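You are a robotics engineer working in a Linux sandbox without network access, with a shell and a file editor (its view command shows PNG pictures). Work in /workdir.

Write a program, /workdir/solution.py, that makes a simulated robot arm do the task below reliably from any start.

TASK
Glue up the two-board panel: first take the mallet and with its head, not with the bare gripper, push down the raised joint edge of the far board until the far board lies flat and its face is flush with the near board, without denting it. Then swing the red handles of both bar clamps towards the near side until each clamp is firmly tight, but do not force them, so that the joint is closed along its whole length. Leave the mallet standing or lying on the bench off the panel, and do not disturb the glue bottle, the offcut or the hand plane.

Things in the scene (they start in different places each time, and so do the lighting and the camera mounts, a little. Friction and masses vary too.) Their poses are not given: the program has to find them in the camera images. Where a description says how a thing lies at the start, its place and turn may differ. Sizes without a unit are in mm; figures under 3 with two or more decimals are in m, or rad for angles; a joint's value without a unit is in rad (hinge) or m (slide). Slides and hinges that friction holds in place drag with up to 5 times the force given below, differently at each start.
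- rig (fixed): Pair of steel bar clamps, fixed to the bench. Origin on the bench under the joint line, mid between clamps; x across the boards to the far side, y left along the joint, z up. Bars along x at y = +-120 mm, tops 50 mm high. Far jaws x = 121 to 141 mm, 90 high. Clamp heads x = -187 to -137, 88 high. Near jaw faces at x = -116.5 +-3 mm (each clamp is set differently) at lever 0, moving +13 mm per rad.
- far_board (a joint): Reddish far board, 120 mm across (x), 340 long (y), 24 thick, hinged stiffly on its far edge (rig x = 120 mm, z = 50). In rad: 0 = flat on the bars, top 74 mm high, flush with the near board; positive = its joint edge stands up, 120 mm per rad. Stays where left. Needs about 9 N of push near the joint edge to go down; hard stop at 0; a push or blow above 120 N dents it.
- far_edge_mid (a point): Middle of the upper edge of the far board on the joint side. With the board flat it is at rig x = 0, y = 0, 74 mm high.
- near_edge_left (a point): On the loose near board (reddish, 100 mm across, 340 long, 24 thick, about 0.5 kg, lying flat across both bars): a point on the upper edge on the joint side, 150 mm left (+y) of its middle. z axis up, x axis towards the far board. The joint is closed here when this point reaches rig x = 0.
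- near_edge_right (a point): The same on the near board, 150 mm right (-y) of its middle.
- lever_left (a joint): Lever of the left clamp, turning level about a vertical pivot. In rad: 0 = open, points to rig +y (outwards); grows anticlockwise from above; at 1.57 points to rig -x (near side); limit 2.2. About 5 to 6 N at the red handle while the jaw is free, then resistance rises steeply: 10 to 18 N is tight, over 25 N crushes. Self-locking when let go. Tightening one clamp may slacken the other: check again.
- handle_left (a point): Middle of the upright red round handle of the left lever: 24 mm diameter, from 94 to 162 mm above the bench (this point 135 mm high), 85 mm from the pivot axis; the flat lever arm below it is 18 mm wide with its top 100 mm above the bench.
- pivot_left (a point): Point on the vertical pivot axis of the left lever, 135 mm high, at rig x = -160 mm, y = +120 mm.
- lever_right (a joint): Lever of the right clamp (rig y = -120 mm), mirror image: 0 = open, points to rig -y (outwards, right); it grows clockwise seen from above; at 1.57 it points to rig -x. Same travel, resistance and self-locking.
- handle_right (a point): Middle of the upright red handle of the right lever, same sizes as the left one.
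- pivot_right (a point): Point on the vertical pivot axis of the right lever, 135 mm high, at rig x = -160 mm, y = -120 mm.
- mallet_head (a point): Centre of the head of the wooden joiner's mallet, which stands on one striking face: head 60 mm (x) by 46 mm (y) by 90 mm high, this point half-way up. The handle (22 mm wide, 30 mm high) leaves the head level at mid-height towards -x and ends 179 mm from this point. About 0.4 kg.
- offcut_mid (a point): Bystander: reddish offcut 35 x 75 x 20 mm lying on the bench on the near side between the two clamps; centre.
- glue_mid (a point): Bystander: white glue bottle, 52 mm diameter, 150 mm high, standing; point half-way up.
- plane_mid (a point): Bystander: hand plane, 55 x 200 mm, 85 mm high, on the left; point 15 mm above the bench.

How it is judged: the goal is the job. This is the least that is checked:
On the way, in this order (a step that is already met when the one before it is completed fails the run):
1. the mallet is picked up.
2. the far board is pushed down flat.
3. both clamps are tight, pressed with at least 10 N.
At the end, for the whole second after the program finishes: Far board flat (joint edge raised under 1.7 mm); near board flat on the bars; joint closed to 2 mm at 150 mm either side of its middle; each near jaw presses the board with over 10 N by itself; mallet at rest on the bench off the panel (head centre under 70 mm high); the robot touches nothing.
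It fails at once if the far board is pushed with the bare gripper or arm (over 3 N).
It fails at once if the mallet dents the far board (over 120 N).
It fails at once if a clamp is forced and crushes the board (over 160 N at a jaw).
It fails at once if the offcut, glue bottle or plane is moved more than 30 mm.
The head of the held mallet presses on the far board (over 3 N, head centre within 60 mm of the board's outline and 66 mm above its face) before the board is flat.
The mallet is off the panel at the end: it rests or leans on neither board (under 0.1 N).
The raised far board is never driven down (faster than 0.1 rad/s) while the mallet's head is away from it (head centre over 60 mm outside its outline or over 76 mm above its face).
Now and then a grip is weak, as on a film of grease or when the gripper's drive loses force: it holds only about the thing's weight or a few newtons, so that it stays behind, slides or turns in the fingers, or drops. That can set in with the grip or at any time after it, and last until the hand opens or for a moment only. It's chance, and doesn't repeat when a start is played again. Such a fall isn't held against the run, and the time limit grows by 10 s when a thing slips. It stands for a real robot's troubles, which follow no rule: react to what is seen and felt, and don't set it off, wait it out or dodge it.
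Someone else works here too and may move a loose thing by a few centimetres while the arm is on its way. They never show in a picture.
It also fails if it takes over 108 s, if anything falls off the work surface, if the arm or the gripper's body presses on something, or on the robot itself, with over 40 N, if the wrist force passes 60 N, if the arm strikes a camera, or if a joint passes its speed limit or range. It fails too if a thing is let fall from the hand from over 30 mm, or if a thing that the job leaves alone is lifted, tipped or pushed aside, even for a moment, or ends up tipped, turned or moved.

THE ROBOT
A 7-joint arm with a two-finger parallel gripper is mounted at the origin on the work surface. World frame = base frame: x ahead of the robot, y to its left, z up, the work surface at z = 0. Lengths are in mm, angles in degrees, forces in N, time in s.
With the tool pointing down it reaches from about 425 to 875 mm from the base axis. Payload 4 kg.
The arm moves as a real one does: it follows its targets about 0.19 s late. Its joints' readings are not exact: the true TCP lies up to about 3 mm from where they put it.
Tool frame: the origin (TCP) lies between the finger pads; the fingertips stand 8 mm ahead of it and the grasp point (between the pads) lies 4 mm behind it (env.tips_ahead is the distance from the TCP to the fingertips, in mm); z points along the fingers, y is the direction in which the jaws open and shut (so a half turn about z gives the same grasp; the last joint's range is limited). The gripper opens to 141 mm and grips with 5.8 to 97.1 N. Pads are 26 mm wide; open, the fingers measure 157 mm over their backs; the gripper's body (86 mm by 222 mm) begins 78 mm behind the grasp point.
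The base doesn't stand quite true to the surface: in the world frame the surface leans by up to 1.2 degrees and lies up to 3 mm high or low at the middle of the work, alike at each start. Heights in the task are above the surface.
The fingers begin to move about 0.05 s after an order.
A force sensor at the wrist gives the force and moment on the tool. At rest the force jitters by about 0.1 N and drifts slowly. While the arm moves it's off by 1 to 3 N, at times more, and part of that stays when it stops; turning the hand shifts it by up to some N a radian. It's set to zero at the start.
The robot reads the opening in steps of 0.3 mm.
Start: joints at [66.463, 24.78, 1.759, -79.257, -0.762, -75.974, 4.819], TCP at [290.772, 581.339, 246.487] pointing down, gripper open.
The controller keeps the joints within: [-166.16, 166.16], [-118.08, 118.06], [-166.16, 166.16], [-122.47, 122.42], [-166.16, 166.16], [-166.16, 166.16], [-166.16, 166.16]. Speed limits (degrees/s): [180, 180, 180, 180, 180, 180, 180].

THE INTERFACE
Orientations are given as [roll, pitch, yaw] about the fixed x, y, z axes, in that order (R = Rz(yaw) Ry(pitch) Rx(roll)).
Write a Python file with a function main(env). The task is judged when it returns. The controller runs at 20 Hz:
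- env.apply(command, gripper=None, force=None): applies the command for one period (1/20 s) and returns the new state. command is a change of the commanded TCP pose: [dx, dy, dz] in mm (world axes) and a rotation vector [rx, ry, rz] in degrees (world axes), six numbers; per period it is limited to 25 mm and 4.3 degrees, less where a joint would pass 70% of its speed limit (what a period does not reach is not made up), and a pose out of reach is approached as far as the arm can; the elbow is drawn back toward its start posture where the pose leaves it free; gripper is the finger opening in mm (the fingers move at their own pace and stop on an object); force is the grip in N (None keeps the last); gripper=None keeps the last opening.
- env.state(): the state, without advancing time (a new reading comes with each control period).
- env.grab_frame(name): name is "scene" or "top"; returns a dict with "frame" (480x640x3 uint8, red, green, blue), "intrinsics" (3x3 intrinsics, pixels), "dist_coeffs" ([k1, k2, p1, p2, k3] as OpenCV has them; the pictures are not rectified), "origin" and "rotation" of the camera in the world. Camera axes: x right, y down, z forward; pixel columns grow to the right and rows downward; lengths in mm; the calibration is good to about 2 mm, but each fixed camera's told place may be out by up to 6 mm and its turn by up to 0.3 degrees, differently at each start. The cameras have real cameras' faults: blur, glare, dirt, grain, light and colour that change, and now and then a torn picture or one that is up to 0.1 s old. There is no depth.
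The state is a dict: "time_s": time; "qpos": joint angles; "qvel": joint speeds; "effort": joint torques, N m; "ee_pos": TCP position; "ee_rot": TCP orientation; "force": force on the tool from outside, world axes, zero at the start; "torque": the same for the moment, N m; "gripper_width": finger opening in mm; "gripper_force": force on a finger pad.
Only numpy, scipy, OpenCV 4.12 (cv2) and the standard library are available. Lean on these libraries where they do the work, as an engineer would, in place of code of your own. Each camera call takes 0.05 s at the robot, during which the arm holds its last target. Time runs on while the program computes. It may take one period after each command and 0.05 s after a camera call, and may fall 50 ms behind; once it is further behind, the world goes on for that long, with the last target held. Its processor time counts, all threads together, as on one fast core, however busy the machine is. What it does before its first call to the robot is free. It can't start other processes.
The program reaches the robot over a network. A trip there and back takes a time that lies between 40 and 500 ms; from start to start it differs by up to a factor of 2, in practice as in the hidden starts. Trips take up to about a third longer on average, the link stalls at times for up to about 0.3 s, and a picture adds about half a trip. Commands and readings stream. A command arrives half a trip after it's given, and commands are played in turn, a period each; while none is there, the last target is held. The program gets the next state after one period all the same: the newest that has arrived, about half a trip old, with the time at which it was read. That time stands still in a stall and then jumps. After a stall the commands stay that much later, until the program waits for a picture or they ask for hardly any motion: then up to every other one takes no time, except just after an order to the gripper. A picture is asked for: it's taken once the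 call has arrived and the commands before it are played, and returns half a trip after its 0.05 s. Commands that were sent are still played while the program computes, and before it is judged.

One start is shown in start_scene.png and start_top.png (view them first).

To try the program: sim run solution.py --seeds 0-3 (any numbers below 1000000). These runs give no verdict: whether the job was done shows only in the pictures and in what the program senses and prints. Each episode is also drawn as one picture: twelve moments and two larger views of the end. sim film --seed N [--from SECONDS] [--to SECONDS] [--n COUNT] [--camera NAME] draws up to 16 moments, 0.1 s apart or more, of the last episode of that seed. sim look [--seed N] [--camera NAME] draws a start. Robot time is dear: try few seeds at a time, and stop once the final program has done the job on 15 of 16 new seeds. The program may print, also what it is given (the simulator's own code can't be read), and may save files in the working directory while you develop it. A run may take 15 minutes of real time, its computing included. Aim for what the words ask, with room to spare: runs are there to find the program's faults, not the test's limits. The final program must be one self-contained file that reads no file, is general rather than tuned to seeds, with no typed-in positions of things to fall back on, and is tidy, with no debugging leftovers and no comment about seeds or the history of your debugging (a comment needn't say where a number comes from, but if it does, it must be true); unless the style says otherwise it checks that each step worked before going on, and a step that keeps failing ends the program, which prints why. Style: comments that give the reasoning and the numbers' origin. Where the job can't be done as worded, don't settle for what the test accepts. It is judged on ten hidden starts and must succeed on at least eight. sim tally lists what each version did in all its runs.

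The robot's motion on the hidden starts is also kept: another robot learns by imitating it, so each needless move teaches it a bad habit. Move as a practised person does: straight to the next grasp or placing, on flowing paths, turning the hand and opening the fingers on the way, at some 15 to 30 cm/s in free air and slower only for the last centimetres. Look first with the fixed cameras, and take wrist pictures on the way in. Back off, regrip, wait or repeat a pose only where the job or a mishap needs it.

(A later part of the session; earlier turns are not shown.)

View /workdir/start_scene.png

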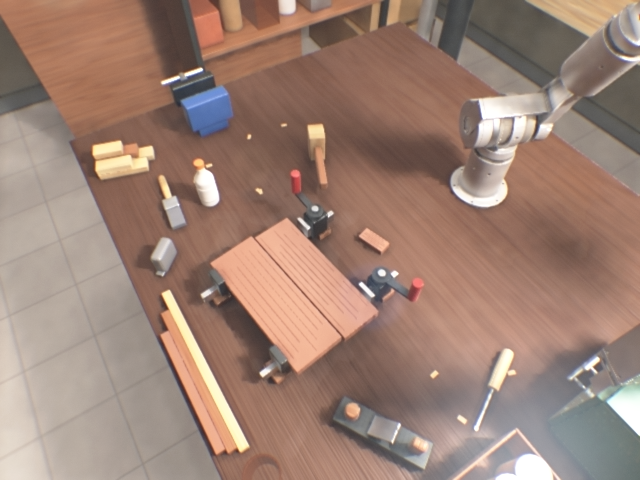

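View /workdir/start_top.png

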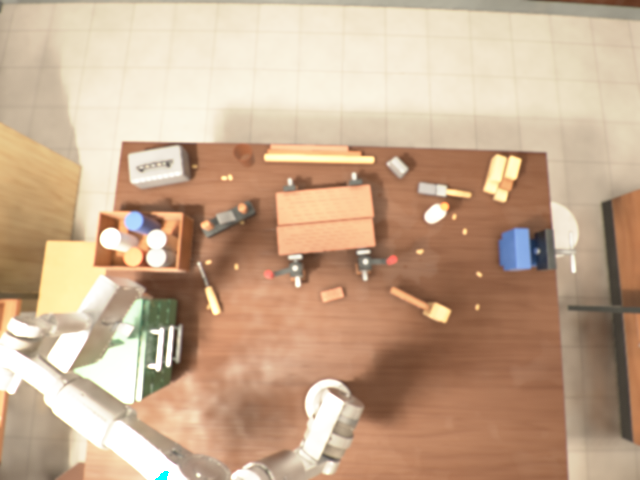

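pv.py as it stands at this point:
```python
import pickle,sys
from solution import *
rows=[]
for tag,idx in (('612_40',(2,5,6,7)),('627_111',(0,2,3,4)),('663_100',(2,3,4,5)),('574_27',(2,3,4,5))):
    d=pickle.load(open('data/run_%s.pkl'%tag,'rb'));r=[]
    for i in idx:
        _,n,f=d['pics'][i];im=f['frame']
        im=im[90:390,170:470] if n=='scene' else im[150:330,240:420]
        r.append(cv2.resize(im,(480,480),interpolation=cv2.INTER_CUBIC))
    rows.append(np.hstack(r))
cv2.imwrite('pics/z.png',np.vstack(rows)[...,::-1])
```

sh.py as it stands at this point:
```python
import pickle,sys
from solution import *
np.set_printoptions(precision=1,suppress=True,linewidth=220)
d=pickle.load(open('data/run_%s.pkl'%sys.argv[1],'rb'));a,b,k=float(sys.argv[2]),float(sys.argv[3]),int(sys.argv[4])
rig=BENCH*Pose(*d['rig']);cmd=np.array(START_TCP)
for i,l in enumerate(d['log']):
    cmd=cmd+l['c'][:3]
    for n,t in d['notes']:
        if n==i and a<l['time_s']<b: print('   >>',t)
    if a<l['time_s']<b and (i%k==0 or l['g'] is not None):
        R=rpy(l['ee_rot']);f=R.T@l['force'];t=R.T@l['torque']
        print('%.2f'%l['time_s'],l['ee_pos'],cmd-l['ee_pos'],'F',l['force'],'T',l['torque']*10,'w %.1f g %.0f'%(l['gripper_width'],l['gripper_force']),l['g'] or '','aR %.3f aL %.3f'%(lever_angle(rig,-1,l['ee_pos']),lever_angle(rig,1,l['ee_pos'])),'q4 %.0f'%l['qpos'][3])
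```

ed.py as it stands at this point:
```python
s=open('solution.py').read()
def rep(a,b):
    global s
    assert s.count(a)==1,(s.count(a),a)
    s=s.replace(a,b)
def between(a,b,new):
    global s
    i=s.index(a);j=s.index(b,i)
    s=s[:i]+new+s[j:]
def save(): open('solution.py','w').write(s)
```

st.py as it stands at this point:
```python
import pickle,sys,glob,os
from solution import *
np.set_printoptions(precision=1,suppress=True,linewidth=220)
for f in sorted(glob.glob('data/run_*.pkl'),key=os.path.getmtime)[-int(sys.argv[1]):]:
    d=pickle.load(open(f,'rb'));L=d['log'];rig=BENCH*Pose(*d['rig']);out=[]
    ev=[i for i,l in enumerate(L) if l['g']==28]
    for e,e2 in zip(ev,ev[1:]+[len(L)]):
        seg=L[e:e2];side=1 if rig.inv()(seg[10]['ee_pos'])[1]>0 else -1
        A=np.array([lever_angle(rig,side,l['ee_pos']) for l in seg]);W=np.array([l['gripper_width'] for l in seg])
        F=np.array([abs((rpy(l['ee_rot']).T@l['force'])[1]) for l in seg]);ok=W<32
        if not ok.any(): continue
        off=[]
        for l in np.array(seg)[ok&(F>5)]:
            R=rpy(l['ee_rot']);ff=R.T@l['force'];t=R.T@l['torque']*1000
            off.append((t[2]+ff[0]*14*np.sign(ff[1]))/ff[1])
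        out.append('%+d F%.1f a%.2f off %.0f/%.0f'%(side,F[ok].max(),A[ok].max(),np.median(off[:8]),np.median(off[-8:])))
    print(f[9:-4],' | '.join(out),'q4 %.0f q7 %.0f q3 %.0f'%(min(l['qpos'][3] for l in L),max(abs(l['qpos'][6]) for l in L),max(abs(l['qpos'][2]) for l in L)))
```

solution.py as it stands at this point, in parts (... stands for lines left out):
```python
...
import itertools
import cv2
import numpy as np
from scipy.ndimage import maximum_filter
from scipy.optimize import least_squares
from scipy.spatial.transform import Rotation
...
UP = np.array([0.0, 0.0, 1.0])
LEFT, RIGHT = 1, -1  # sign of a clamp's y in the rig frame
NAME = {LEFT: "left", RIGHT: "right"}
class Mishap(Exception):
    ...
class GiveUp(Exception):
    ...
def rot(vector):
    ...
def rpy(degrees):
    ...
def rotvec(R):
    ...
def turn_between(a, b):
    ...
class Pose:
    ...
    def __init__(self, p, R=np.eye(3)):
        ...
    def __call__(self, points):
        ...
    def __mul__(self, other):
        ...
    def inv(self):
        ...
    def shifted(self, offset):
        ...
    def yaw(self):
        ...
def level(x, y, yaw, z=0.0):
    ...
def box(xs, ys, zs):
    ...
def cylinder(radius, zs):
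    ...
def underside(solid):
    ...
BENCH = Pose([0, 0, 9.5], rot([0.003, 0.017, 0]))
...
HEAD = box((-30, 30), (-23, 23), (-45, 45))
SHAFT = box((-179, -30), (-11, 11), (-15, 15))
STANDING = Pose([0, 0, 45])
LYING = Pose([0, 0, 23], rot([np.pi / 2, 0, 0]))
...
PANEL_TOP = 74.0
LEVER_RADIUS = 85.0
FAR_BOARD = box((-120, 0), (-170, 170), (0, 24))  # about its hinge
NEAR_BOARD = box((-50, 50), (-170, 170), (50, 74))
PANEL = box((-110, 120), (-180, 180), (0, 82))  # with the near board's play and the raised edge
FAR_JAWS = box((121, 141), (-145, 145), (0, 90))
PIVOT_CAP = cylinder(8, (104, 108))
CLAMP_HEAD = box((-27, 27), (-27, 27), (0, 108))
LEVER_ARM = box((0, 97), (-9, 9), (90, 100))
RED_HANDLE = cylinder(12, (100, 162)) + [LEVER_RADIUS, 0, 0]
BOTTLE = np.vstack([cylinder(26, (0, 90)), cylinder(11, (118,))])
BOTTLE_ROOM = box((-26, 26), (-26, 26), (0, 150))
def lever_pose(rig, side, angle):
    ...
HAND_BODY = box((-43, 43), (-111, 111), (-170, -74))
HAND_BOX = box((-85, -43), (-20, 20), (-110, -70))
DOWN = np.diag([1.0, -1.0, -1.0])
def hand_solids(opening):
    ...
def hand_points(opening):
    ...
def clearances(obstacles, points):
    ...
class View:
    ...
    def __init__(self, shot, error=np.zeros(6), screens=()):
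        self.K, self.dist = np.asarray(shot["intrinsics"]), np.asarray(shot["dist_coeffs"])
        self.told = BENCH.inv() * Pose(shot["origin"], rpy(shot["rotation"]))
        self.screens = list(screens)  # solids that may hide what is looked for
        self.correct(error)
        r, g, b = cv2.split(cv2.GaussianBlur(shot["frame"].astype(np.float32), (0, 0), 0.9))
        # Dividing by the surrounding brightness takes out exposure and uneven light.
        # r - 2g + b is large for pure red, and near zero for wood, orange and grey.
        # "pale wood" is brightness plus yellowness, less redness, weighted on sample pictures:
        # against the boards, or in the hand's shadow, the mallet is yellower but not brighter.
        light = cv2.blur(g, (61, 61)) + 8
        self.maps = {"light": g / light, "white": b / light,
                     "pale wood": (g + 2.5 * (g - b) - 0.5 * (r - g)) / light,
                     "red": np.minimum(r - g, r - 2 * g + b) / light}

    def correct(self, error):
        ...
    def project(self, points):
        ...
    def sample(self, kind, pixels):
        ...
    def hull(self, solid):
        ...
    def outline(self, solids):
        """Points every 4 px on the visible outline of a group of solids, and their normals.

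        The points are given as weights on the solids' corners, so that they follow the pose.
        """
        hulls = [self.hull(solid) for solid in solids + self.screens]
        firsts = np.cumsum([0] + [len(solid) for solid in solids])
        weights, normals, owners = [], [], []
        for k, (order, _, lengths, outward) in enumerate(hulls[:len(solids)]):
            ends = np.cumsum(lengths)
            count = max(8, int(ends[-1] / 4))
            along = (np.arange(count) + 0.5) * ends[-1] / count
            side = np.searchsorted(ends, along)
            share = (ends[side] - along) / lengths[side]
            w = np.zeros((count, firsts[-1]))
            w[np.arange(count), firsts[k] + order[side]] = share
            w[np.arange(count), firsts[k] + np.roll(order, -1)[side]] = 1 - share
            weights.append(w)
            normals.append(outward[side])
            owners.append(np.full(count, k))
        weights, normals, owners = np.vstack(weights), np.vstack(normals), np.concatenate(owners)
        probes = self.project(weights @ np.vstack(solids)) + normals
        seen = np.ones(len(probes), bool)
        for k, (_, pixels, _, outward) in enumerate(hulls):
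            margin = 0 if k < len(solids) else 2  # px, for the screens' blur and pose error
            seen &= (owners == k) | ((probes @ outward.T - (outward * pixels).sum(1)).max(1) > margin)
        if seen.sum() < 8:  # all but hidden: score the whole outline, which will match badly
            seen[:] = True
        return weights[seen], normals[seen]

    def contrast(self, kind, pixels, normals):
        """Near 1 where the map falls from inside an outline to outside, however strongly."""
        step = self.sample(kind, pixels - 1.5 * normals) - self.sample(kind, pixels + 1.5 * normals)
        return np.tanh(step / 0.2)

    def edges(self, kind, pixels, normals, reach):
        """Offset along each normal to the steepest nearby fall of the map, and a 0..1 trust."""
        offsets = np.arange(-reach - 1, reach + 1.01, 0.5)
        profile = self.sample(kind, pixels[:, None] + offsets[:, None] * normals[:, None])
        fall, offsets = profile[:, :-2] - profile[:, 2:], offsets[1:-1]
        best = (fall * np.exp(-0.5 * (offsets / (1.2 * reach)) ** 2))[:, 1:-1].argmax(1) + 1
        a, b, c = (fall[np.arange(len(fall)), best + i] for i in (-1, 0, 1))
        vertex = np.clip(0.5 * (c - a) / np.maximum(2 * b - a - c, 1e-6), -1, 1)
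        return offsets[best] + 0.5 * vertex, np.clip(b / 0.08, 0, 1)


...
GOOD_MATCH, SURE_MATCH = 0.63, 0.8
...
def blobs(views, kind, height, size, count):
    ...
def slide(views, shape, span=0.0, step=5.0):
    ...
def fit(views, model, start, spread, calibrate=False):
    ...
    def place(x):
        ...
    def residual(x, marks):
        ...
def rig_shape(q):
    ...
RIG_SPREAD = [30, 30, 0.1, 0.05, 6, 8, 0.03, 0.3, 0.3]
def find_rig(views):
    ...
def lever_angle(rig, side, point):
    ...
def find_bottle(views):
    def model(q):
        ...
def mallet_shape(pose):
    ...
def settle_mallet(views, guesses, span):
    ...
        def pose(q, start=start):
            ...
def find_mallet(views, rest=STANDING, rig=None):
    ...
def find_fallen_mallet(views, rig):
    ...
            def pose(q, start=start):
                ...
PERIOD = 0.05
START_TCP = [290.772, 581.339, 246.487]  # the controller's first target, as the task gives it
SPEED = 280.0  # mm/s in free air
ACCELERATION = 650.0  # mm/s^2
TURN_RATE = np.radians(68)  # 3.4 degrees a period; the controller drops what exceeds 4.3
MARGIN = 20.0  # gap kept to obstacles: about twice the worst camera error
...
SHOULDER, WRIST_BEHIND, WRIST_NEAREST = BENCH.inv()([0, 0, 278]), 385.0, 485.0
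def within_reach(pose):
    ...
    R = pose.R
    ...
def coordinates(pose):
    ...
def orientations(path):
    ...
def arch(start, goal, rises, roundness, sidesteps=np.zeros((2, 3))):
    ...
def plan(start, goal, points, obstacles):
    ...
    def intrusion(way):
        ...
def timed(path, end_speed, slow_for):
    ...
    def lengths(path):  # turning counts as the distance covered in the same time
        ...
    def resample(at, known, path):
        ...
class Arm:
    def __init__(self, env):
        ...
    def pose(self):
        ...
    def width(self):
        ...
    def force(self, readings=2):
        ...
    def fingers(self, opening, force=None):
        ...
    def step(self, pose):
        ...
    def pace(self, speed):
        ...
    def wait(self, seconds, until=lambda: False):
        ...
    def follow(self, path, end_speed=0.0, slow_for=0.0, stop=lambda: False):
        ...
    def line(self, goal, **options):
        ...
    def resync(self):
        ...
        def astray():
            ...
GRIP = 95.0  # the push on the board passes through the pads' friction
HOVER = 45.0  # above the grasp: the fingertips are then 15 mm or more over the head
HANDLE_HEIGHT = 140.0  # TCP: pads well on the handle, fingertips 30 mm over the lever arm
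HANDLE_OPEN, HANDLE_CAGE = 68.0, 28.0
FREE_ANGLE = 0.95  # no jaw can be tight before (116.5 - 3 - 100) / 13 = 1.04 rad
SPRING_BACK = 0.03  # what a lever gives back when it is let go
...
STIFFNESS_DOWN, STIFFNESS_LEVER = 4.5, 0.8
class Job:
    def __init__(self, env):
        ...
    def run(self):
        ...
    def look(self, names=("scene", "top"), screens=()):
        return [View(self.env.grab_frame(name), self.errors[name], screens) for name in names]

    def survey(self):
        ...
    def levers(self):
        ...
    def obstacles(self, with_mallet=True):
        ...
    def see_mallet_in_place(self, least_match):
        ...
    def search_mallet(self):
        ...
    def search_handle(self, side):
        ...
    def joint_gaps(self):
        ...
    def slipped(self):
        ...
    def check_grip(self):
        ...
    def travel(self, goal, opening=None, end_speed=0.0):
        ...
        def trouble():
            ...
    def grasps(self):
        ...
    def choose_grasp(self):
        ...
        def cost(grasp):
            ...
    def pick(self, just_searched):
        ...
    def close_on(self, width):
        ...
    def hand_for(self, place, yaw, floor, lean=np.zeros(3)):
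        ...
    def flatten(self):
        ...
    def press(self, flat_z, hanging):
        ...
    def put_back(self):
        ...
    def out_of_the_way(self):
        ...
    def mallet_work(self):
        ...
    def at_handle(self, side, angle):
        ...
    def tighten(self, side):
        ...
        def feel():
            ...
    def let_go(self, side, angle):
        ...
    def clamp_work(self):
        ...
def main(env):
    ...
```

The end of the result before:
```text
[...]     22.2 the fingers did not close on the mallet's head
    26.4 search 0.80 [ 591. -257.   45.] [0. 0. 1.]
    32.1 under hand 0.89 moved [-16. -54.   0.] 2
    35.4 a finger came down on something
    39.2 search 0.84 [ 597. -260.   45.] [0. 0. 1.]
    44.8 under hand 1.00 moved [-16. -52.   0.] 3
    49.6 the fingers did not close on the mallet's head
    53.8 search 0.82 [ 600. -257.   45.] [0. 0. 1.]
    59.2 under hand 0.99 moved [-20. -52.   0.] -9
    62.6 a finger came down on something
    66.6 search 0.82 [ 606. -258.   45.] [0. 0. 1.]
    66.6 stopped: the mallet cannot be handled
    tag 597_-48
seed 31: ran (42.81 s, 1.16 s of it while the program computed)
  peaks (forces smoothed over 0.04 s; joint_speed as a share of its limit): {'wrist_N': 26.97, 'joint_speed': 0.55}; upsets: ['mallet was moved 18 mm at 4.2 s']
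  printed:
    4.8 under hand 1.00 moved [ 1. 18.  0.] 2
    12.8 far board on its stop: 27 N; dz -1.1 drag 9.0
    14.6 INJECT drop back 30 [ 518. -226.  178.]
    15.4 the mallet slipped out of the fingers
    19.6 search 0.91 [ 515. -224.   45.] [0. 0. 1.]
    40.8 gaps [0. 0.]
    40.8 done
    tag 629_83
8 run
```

```bash
cd /workdir; cat > pv.py <<'E'
import pickle,sys
from solution import *
rows=[]
for tag,idx in (('597_-48',(0,2,5,8)),('586_24',(0,2,3,5)),('638_104',(2,3,4,5)),('615_41',(0,2,1,-1))):
    d=pickle.load(open('data/run_%s.pkl'%tag,'rb'));r=[]
    for i in idx:
        _,n,f=d['pics'][i];im=f['frame']
        im=im[70:290,170:390] if n=='scene' else im[150:330,300:480]
        r.append(cv2.resize(im,(480,480),interpolation=cv2.INTER_CUBIC))
    rows.append(np.hstack(r))
cv2.imwrite('pics/z.png',np.vstack(rows)[...,::-1])
E
python3 pv.py; python3 sh.py 644_17 9.5 13.2 2 | cut -c1-140;  python3 sh.py 597_-48 6.5 9 2 | cut -c1-140
```

View /workdir/pics/z.png

```text
9.58 [ 514.2 -358.   178.4] [-28.5 -71.7 -23.3] F [-0.9  0.7 -1.2] T [0.8 0.2 0.1] w 0.3 g 0  aR 0.031 aL 3.126 q4 -87
9.69 [ 507.1 -375.4  172.3] [-30.1 -74.6 -27.9] F [-0.3  0.6 -1.6] T [ 0.6 -0.1  0.1] w 7.1 g 0  aR 0.062 aL 3.109 q4 -87
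9.78 [ 500.6 -392.4  167.1] [-29.2 -70.4 -34.5] F [-2.1  0.3 -0.6] T [ 0.2 -0.1 -0. ] w 18.2 g 0  aR 0.087 aL 3.095 q4 -86
9.89 [ 489.7 -418.6  158.1] [-20.7 -49.5 -36.1] F [ 0.5 -0.3  0. ] T [-0.2 -0.2  0. ] w 34.4 g 0  aR 0.124 aL 3.073 q4 -86
9.98 [ 480.4 -439.3  149.2] [-11.9 -29.7 -32.6] F [ 1.6 -0.1  0.5] T [-0.1 -0.1  0. ] w 47.5 g 0  aR 0.150 aL 3.056 q4 -85
   >> under hand 0.91 moved [-0.  1.  0.] -0
10.38 [ 472.9 -467.5  118.4] [-4.5 -1.6 -3.2] F [ 0.4  0.3 -0.1] T [ 0.1 -0.  -0. ] w 98.7 g 0  aR 0.165 aL 3.043 q4 -85
10.44 [ 472.8 -467.2  117.3] [-4.4 -1.4 -3. ] F [-0.2  0.8 -0.4] T [ 0.1 -0.1  0.1] w 99.8 g 0 100.0 aR 0.166 aL 3.043 q4 -85
10.47 [ 472.6 -467.1  116.9] [-4.4 -0.9 -4.1] F [-0.3  0.5 -0.6] T [ 0.2 -0.1 -0. ] w 99.8 g 0  aR 0.166 aL 3.043 q4 -85
10.58 [ 471.3 -467.7  116.1] [ -3.2  -0.1 -11.7] F [-0.   0.3 -0.7] T [-0.  -0.1  0. ] w 100.1 g 0  aR 0.170 aL 3.041 q4 -85
10.68 [ 469.5 -468.7  115.3] [ -1.6   1.  -17.2] F [ 0.   0.1 -0.6] T [0.1 0.  0.2] w 100.1 g 0  aR 0.174 aL 3.038 q4 -85
10.79 [ 467.2 -470.3  112.4] [  0.7   2.6 -18.5] F [0.4 0.4 0.4] T [-0.1  0.   0. ] w 100.1 g 0  aR 0.180 aL 3.034 q4 -85
10.88 [ 466.2 -470.2  106.7] [  1.7   2.5 -17.2] F [ 0.4 -0.2  0.4] T [-0.1  0.3  0. ] w 100.1 g 0  aR 0.183 aL 3.032 q4 -86
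10.98 [ 466.9 -468.8  100.5] [  0.9   1.1 -15.2] F [ 0.   0.7 -0.9] T [ 0.1 -0.3 -0.1] w 100.1 g 0  aR 0.181 aL 3.034 q4 -86
11.08 [ 467.2 -468.4   95.5] [  0.5   0.7 -14.6] F [-0.4  1.4 -0.5] T [-0. -0. -0.] w 100.1 g 0  aR 0.180 aL 3.034 q4 -87
11.19 [ 467.7 -467.9   90.7] [ -0.1   0.2 -14.1] F [-0.5  0.4  0. ] T [ 0.  -0.2  0.1] w 100.1 g 0  aR 0.179 aL 3.035 q4 -87
11.28 [ 467.8 -467.7   87. ] [ -0.2   0.  -14.7] F [-0.2 -0.  -0.3] T [-0.1  0.  -0. ] w 100.1 g 0  aR 0.178 aL 3.036 q4 -87
11.38 [ 467.8 -467.7   83. ] [ -0.3   0.  -12.9] F [-0.7  0.6 -0.4] T [-0.1  0.   0. ] w 100.1 g 0  aR 0.178 aL 3.036 q4 -87
11.48 [ 467.8 -467.6   78.8] [-0.3 -0.  -8.7] F [-0.1  0.5 -0.8] T [ 0.  -0.2  0.1] w 100.1 g 0  aR 0.178 aL 3.036 q4 -88
11.58 [ 467.7 -467.6   74.6] [-0.2 -0.1 -4.4] F [-0.7 -0.5 -0.6] T [-0.2 -0.1  0. ] w 99.1 g 0  aR 0.178 aL 3.036 q4 -88
11.68 [ 467.5 -467.5   71.6] [ 0.  -0.2 -1.5] F [-0.1  0.2 -0.9] T [-0.  -0.1 -0.1] w 88.0 g 0  aR 0.178 aL 3.036 q4 -88
11.77 [ 467.5 -467.6   70.8] [ 0.  -0.1 -0.6] F [-0.2  0.  -0.5] T [-0.1  0.   0.1] w 76.5 g 0  aR 0.178 aL 3.036 q4 -88
11.88 [ 467.6 -467.7   70.4] [-0.   0.  -0.2] F [-0.3  0.2 -0.3] T [-0.2 -0.1 -0.1] w 60.0 g 0  aR 0.178 aL 3.036 q4 -88
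11.99 [ 465.9 -466.7   70.2] [ 1.6 -0.9 -0.1] F [-2.   1.6 -5.3] T [ 1.1  2.6 -0. ] w 45.8 g 95  aR 0.183 aL 3.033 q4 -88
12.09 [ 466.1 -467.    70.2] [ 1.5 -0.5  3.2] F [-1.3  1.   2.8] T [ 2.2  4.2 -0.1] w 45.5 g 95  aR 0.182 aL 3.033 q4 -88
12.18 [ 466.3 -467.1   70.1] [ 1.8  0.1 12.8] F [-2.8  1.5  3.6] T [ 2.5  2.8 -0. ] w 45.5 g 95  aR 0.182 aL 3.034 q4 -88
12.29 [ 467.1 -467.5   69.8] [ 2.2  2.4 28.9] F [-1.2  0.3  0.4] T [0.4 2.1 0.1] w 45.8 g 12  aR 0.180 aL 3.035 q4 -88
12.38 [ 467.1 -467.3   69.8] [ 4.8  7.4 47.9] F [-0.6 -0.4 -1.4] T [-1.3  0.8  0.1] w 45.8 g 12  aR 0.179 aL 3.035 q4 -88
12.49 [ 467.2 -465.6   75.6] [ 8.7 13.9 59.5] F [ 0.3  1.1 -1.5] T [-0.7 -2.2  0. ] w 45.8 g 12  aR 0.180 aL 3.035 q4 -88
12.59 [ 467.5 -465.1   90.1] [14.  25.2 60.2] F [ 0.   0.9 -2.5] T [-1.1 -0.2 -0. ] w 45.8 g 12  aR 0.180 aL 3.035 q4 -87
12.68 [ 469.5 -462.6  107. ] [18.7 37.2 54.9] F [-0.7  0.3 -0.8] T [-0.7  0.1  0.1] w 31.0 g 0  aR 0.176 aL 3.038 q4 -87
   >> the mallet slipped out of the fingers
   >> under hand 0.86 moved [ 1. -1.  0.] -2
13.07 [ 490.4 -423.2  159.3] [-3.4 -5.   1.5] F [1.6 2.4 0.8] T [ 2.5 -1.9  0.1] w 0.3 g 0  aR 0.121 aL 3.074 q4 -85
13.18 [ 490.1 -423.7  160.8] [ -6.4 -12.6  -3.1] F [ 0.2 -0.4 -0. ] T [-0.  -0.1  0.1] w 0.3 g 0  aR 0.122 aL 3.073 q4 -85
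6.54 [ 584.6 -299.9  113.8] [ -4.6 -15.2   1.9] F [ 0.6  0.4 -0.3] T [1.  1.4 0. ] w 113.9 g 0  aR -0.815 aL -2.783 q4 -92
6.66 [ 583.7 -303.   113.8] [ -4.4 -14.   -0.4] F [ 0.2 -0.9 -1.9] T [ 0.8  1.7 -0. ] w 113.9 g 0  aR -0.800 aL -2.788 q4 -92
6.75 [ 583.1 -305.4  113.5] [ -4.1 -12.9  -3.3] F [ 0.3 -1.1 -1.1] T [ 0.7  1.8 -0. ] w 113.9 g 0  aR -0.789 aL -2.791 q4 -92
6.86 [ 582.3 -308.3  112.5] [ -3.6 -10.6  -7.3] F [-0.4 -0.2 -0.8] T [ 0.3  2.1 -0.1] w 113.9 g 0  aR -0.775 aL -2.796 q4 -92
6.96 [ 581.4 -311.   110.9] [ -2.8  -7.9 -10.2] F [-0.9 -0.2 -0.7] T [ 0.2  2.4 -0.1] w 113.9 g 0  aR -0.762 aL -2.800 q4 -92
7.05 [ 580.1 -314.3  109.3] [ -1.5  -4.6 -13. ] F [ 0.1  0.8 -1. ] T [ 0.3  2.4 -0.2] w 113.9 g 0  aR -0.746 aL -2.806 q4 -92
7.15 [ 578.2 -318.5  106.8] [  0.3  -0.4 -15.1] F [-1.4  1.  -0.4] T [ 0.1  2.6 -0.1] w 113.9 g 0  aR -0.725 aL -2.814 q4 -93
7.24 [ 577.2 -320.7  104. ] [  1.3   1.9 -16.7] F [-0.5  0.1 -0.6] T [-0.6  3.2 -0.2] w 113.9 g 0  aR -0.713 aL -2.818 q4 -93
7.36 [ 578.5 -319.1   99.8] [ -0.2   0.2 -17. ] F [ 0.1  0.1 -0.2] T [ 0.1  2.6 -0. ] w 113.9 g 0  aR -0.724 aL -2.814 q4 -93
7.44 [ 579.  -318.9   98.3] [ -0.7   0.1 -19.9] F [-3.9  2.3 19. ] T [16.6  4.8  3.2] w 113.9 g 9  aR -0.727 aL -2.812 q4 -94
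7.55 [ 580.7 -319.2   97.6] [ -2.4   0.3 -16.3] F [-9.1  4.9 43. ] T [36.5  5.8  7.1] w 113.9 g 22  aR -0.732 aL -2.808 q4 -94
7.66 [ 582.7 -319.5   97.4] [-4.2  0.6 -7.7] F [-12.7   6.6  54. ] T [43.2  8.8  8.6] w 113.9 g 27  aR -0.738 aL -2.804 q4 -94
7.75 [ 587.7 -320.8   97.5] [-9.   1.9  5.9] F [-9.3  5.6 54.7] T [44.4  1.1  8.4] w 113.9 g 28  aR -0.751 aL -2.794 q4 -94
7.86 [ 587.7 -320.9   97.5] [-8.9  2.  17.2] F [-10.    6.9  54.8] T [47.4  1.4  8.4] w 113.9 g 28  aR -0.751 aL -2.794 q4 -94
7.95 [ 587.6 -320.7   97.8] [-8.7  1.8 22. ] F [-3.9  1.3 38.3] T [24.4 -6.   2.1] w 113.9 g 19  aR -0.751 aL -2.794 q4 -94
   >> a finger came down on something
8.06 [ 585.4 -320.1   98.8] [-6.5  1.3 23.8] F [ 3.5 -2.   6. ] T [ 0.8 -4.7 -1.7] w 113.9 g 3  aR -0.746 aL -2.799 q4 -94
8.14 [ 578.  -316.8  101. ] [ 0.8 -1.4 27.3] F [-2.   0.7 -0.8] T [1.4 5.4 0. ] w 113.9 g 0  aR -0.730 aL -2.813 q4 -94
8.25 [ 577.3 -317.7  109.8] [ 0.6  3.  30.5] F [-0.2 -0.2 -0.2] T [-0.2  2.6 -0.1] w 113.9 g 0  aR -0.724 aL -2.815 q4 -94
8.35 [ 577.7 -318.6  116.3] [-2.8 14.1 37.7] F [-0.1  0.1  0. ] T [-0.   2.7 -0.1] w 113.9 g 0  aR -0.722 aL -2.816 q4 -94
8.44 [ 577.6 -318.6  121.3] [-7.8 30.3 44.8] F [ 0.   0.6 -0.6] T [-0.3  2.9 -0.2] w 113.9 g 0 100 aR -0.722 aL -2.816 q4 -93
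8.55 [ 577.5 -316.8  130.6] [-14.3  49.6  44.7] F [ 1.2  0.9 -0.5] T [-0.1  2.5 -0.1] w 113.9 g 0  aR -0.726 aL -2.815 q4 -93
8.65 [ 575.8 -312.4  143. ] [-20.7  70.4  39.4] F [ 1.3  0.7 -2.1] T [-0.6  3.6 -0.3] w 113.9 g 0  aR -0.735 aL -2.816 q4 -93
8.75 [ 575.3 -302.1  158. ] [-28.4  86.1  29.1] F [ 1.2 -1.3  1. ] T [-1.   1.9 -0.3] w 106.2 g 0  aR -0.771 aL -2.808 q4 -93
8.83 [ 571.3 -288.   167.4] [-32.8  98.2  22.9] F [ 0.6 -1.  -1.1] T [-0.7  2.5 -0.2] w 101.1 g 0  aR -0.812 aL -2.806 q4 -94
8.96 [ 563.4 -261.   178.9] [-33.3  97.5  13.5] F [ 1.5  1.2 -0.9] T [-0.5  2.4 -0.1] w 100.1 g 0  aR -0.910 aL -2.800 q4 -96
```

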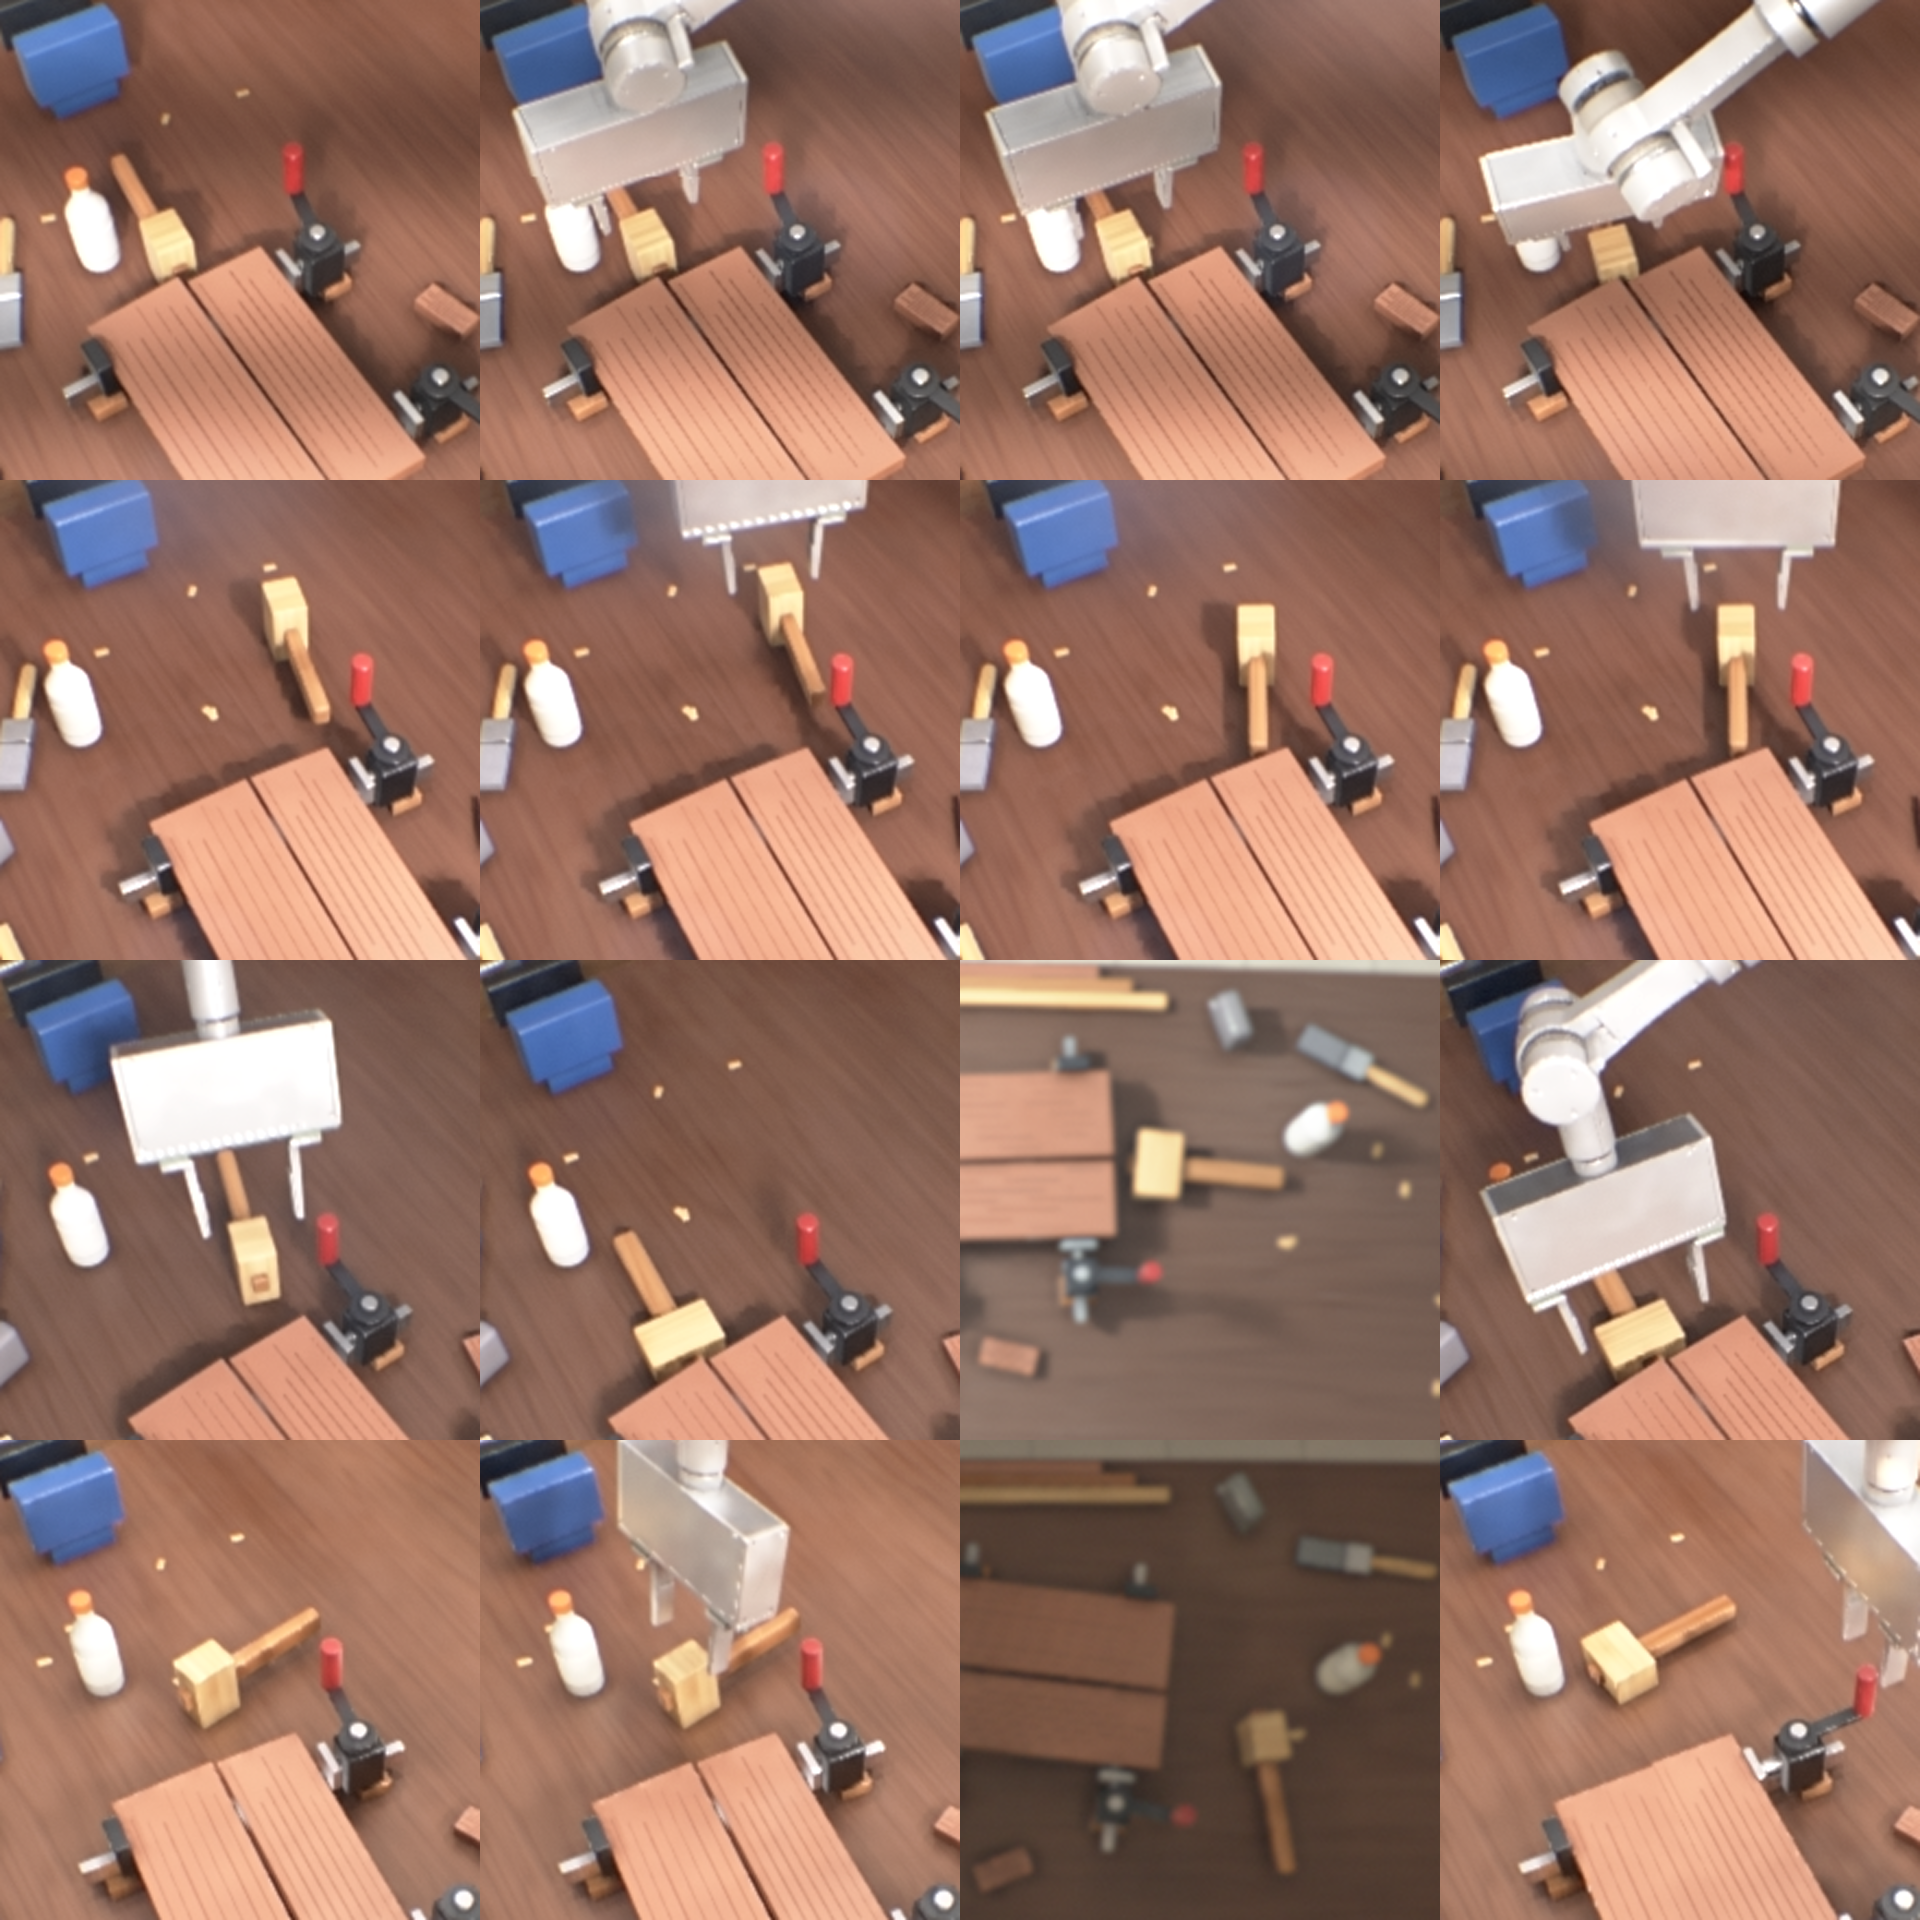

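```bash
cd /workdir; python3 - <<'E'
from ed import *
rep('''        self.screens = list(screens)  # solids that may hide what is looked for
        self.correct(error)
''','''        self.correct(error)
        hidden = np.zeros(shot["frame"].shape[:2], np.uint8)
        for solid in screens:  # solids that stand in front of what is looked for
            cv2.fillConvexPoly(hidden, np.rint(self.hull(solid)[1]).astype(np.int32), 1)
        hidden = cv2.dilate(hidden, np.ones((3, 3), np.uint8))
''')
rep('''"white": b / light,
''','''"white": b / light, "hidden": hidden.astype(np.float32),
''')
rep("for solid in solids + self.screens]","for solid in solids]")
rep("enumerate(hulls[:len(solids)])","enumerate(hulls)")
between("            margin = 0 if k","        return weights[seen]",'''            seen &= (owners == k) | ((probes @ outward.T - (outward * pixels).sum(1)).max(1) > 0)
''')
rep('''however strongly."""
''','''however strongly.

        A hidden point scores just under a good match: it neither proves nor disproves a pose.
        """
''')
rep('''        return np.tanh(step / 0.2)
''','''        hidden = self.sample("hidden", pixels)
        return (1 - hidden) * np.tanh(step / 0.2) + hidden * 0.55
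''')
rep("np.clip(b / 0.08, 0, 1)","np.clip(b / 0.08, 0, 1) * (1 - self.sample(\"hidden\", pixels))")
rep('''        return [View(self.env.grab_frame(name), self.errors[name], screens) for name in names]
''','''        return [View(self.env.grab_frame(name), self.errors[name], screens) for name in names]
''')
save()
E
cat > hv.py <<'E'
import pickle,glob,re
from solution import *
np.set_printoptions(precision=0,suppress=True,linewidth=220)
MV={'586_24':4.0,'644_17':4.5,'629_83':4.2,'574_27':3.8,'627_111':3.9,'604_73':3.8,'631_-40':4.0,'629_-46':4.9,'626_-54':4.2,'658_131':4.1,'604_68':4.4,'627_74':3.8}
ims=[]
for f in sorted(glob.glob('data/run_*.pkl')):
    d=pickle.load(open(f,'rb'));tag=f[9:-4];P=d['pics']
    vs=[View(p[2]) for p in P[:2]];_,q=find_rig(vs);s0,m0=find_mallet(vs);rig=level(*q[:3])
    n,_,sh=P[2];l=d['log'][n];hand=BENCH.inv()*Pose(l['ee_pos'],rpy(l['ee_rot']))
    sc=[hand(s) for s in hand_solids(l['gripper_width'])]+[lever_pose(rig,s,a)(RED_HANDLE) for s,a in((1,q[7]),(-1,q[8]))]+[rig(box((-105,120),(-170,170),(50,74)))]
    v=View(sh,vs[0].error,sc)
    G=[Pose(m0.p,rot([0,0,t])@m0.R) for t in np.radians(np.arange(-24,25,8))]
    s,m=settle_mallet([v],G,55)
    o=''
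    if tag in MV:
        l=min(d['log'],key=lambda l:abs(l['time_s']-MV[tag]));o='MOVED at dist %.0f'%np.linalg.norm(l['ee_pos']-m0.p)
    print(tag,'%.2f'%s0,m0.p,'%.2f'%s,m.p-m0.p,'%.0f'%np.degrees(rotvec(m.R@m0.R.T)[2]),o)
    if tag in('586_24','597_-48','612_40','663_100'):
        im=cv2.resize(sh['frame'][70:290,170:390],None,fx=3,fy=3,interpolation=cv2.INTER_CUBIC)
        h=cv2.resize(v.maps['hidden'][70:290,170:390],None,fx=3,fy=3)>0.5;im[h]=im[h]*[.7,1,.7]
        so=mallet_shape(m)[0][1];W,N=v.outline(so)
        for p in v.project(W@np.vstack(so)):cv2.circle(im,tuple(np.rint((p-[170,70]+.5)*3).astype(int).tolist()),2,(0,0,255),-1)
        ims.append(im)
cv2.imwrite('pics/z.png',np.vstack([np.hstack(ims[:2]),np.hstack(ims[2:])])[...,::-1])
E
OMP_NUM_THREADS=1 python3 hv.py
```

View /workdir/pics/z.png

```text
574_27 0.93 [ 371. -304.   45.] 0.92 [19. -4.  0.] -1 MOVED at dist 258
586_24 1.00 [ 399. -384.   45.] 0.95 [-33. -14.   0.] -1 MOVED at dist 254
593_-6 0.93 [ 374. -284.   45.] 0.72 [-1. -1.  0.] 0 
594_12 0.98 [ 590. -349.   45.] 0.89 [-1. -1.  0.] -0 
597_-48 0.90 [ 587. -282.   45.] 0.72 [ -9. -37.   0.] -3 
597_36 0.97 [ 351. -254.   45.] 0.93 [0. 0. 0.] -0 
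604_68 0.99 [ 507. -352.   45.] 0.91 [ 15. -11.   0.] -1 MOVED at dist 159
604_73 0.97 [ 419. -281.   45.] 0.85 [-22.  15.   0.] -0 MOVED at dist 265
609_69 0.96 [ 406. -268.   45.] 0.90 [-1. -1.  0.] -0 
612_40 0.89 [ 511. -276.   45.] 0.74 [-0. -0.  0.] 1 
615_41 0.95 [ 533. -264.   45.] 0.79 [-3. -2.  0.] 5 
621_-20 0.98 [ 497. -287.   45.] 0.83 [-3. -4.  0.] 2 
622_156 1.00 [ 408. -398.   45.] 0.88 [-1. -0.  0.] 0 
623_97 0.98 [ 502. -304.   45.] 0.95 [1. 0. 0.] 2 
624_102 0.97 [ 452. -310.   45.] 0.85 [-2. -3.  0.] -1 
626_-54 0.97 [ 334. -258.   45.] 0.88 [-20. -11.   0.] 0 MOVED at dist 158
627_111 0.97 [ 433. -206.   45.] 0.87 [29. 14.  0.] -2 MOVED at dist 180
627_33 0.99 [ 411. -250.   45.] 0.99 [0. 1. 0.] -1 
627_74 0.99 [ 449. -370.   45.] 0.88 [-12.  21.   0.] -1 MOVED at dist 281
629_-46 0.82 [ 398. -405.   45.] 0.74 [ 9. 13.  0.] -1 MOVED at dist 171
629_83 0.92 [ 451. -386.   45.] 0.82 [ 1. 18.  0.] 2 MOVED at dist 222
631_-40 0.96 [ 479. -311.   45.] 0.94 [21. 18.  0.] 0 MOVED at dist 260
632_131 0.99 [ 427. -534.   45.] 0.98 [1. 0. 0.] 0 
638_104 0.99 [ 542. -187.   45.] 0.89 [-0. -1.  0.] -0 
640_-26 0.99 [ 459. -345.   45.] 0.95 [-1. -1.  0.] -0 
644_17 0.93 [ 489. -485.   45.] 0.95 [-27.  19.   0.] -0 MOVED at dist 258
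647_32 0.98 [ 336. -379.   45.] 0.92 [ 1. -0.  0.] 0 
650_-30 0.93 [ 426. -311.   45.] 0.94 [-1.  0.  0.] -1 
658_131 0.96 [ 312. -381.   45.] 0.90 [-18. -28.   0.] 0 MOVED at dist 265
660_-18 0.99 [ 309. -320.   45.] 0.88 [-0. -1.  0.] -1 
662_-3 1.00 [ 368. -293.   45.] 0.94 [ 0. -0.  0.] 0 
663_100 0.93 [ 372. -310.   45.] 0.77 [2. 1. 0.] -1
```

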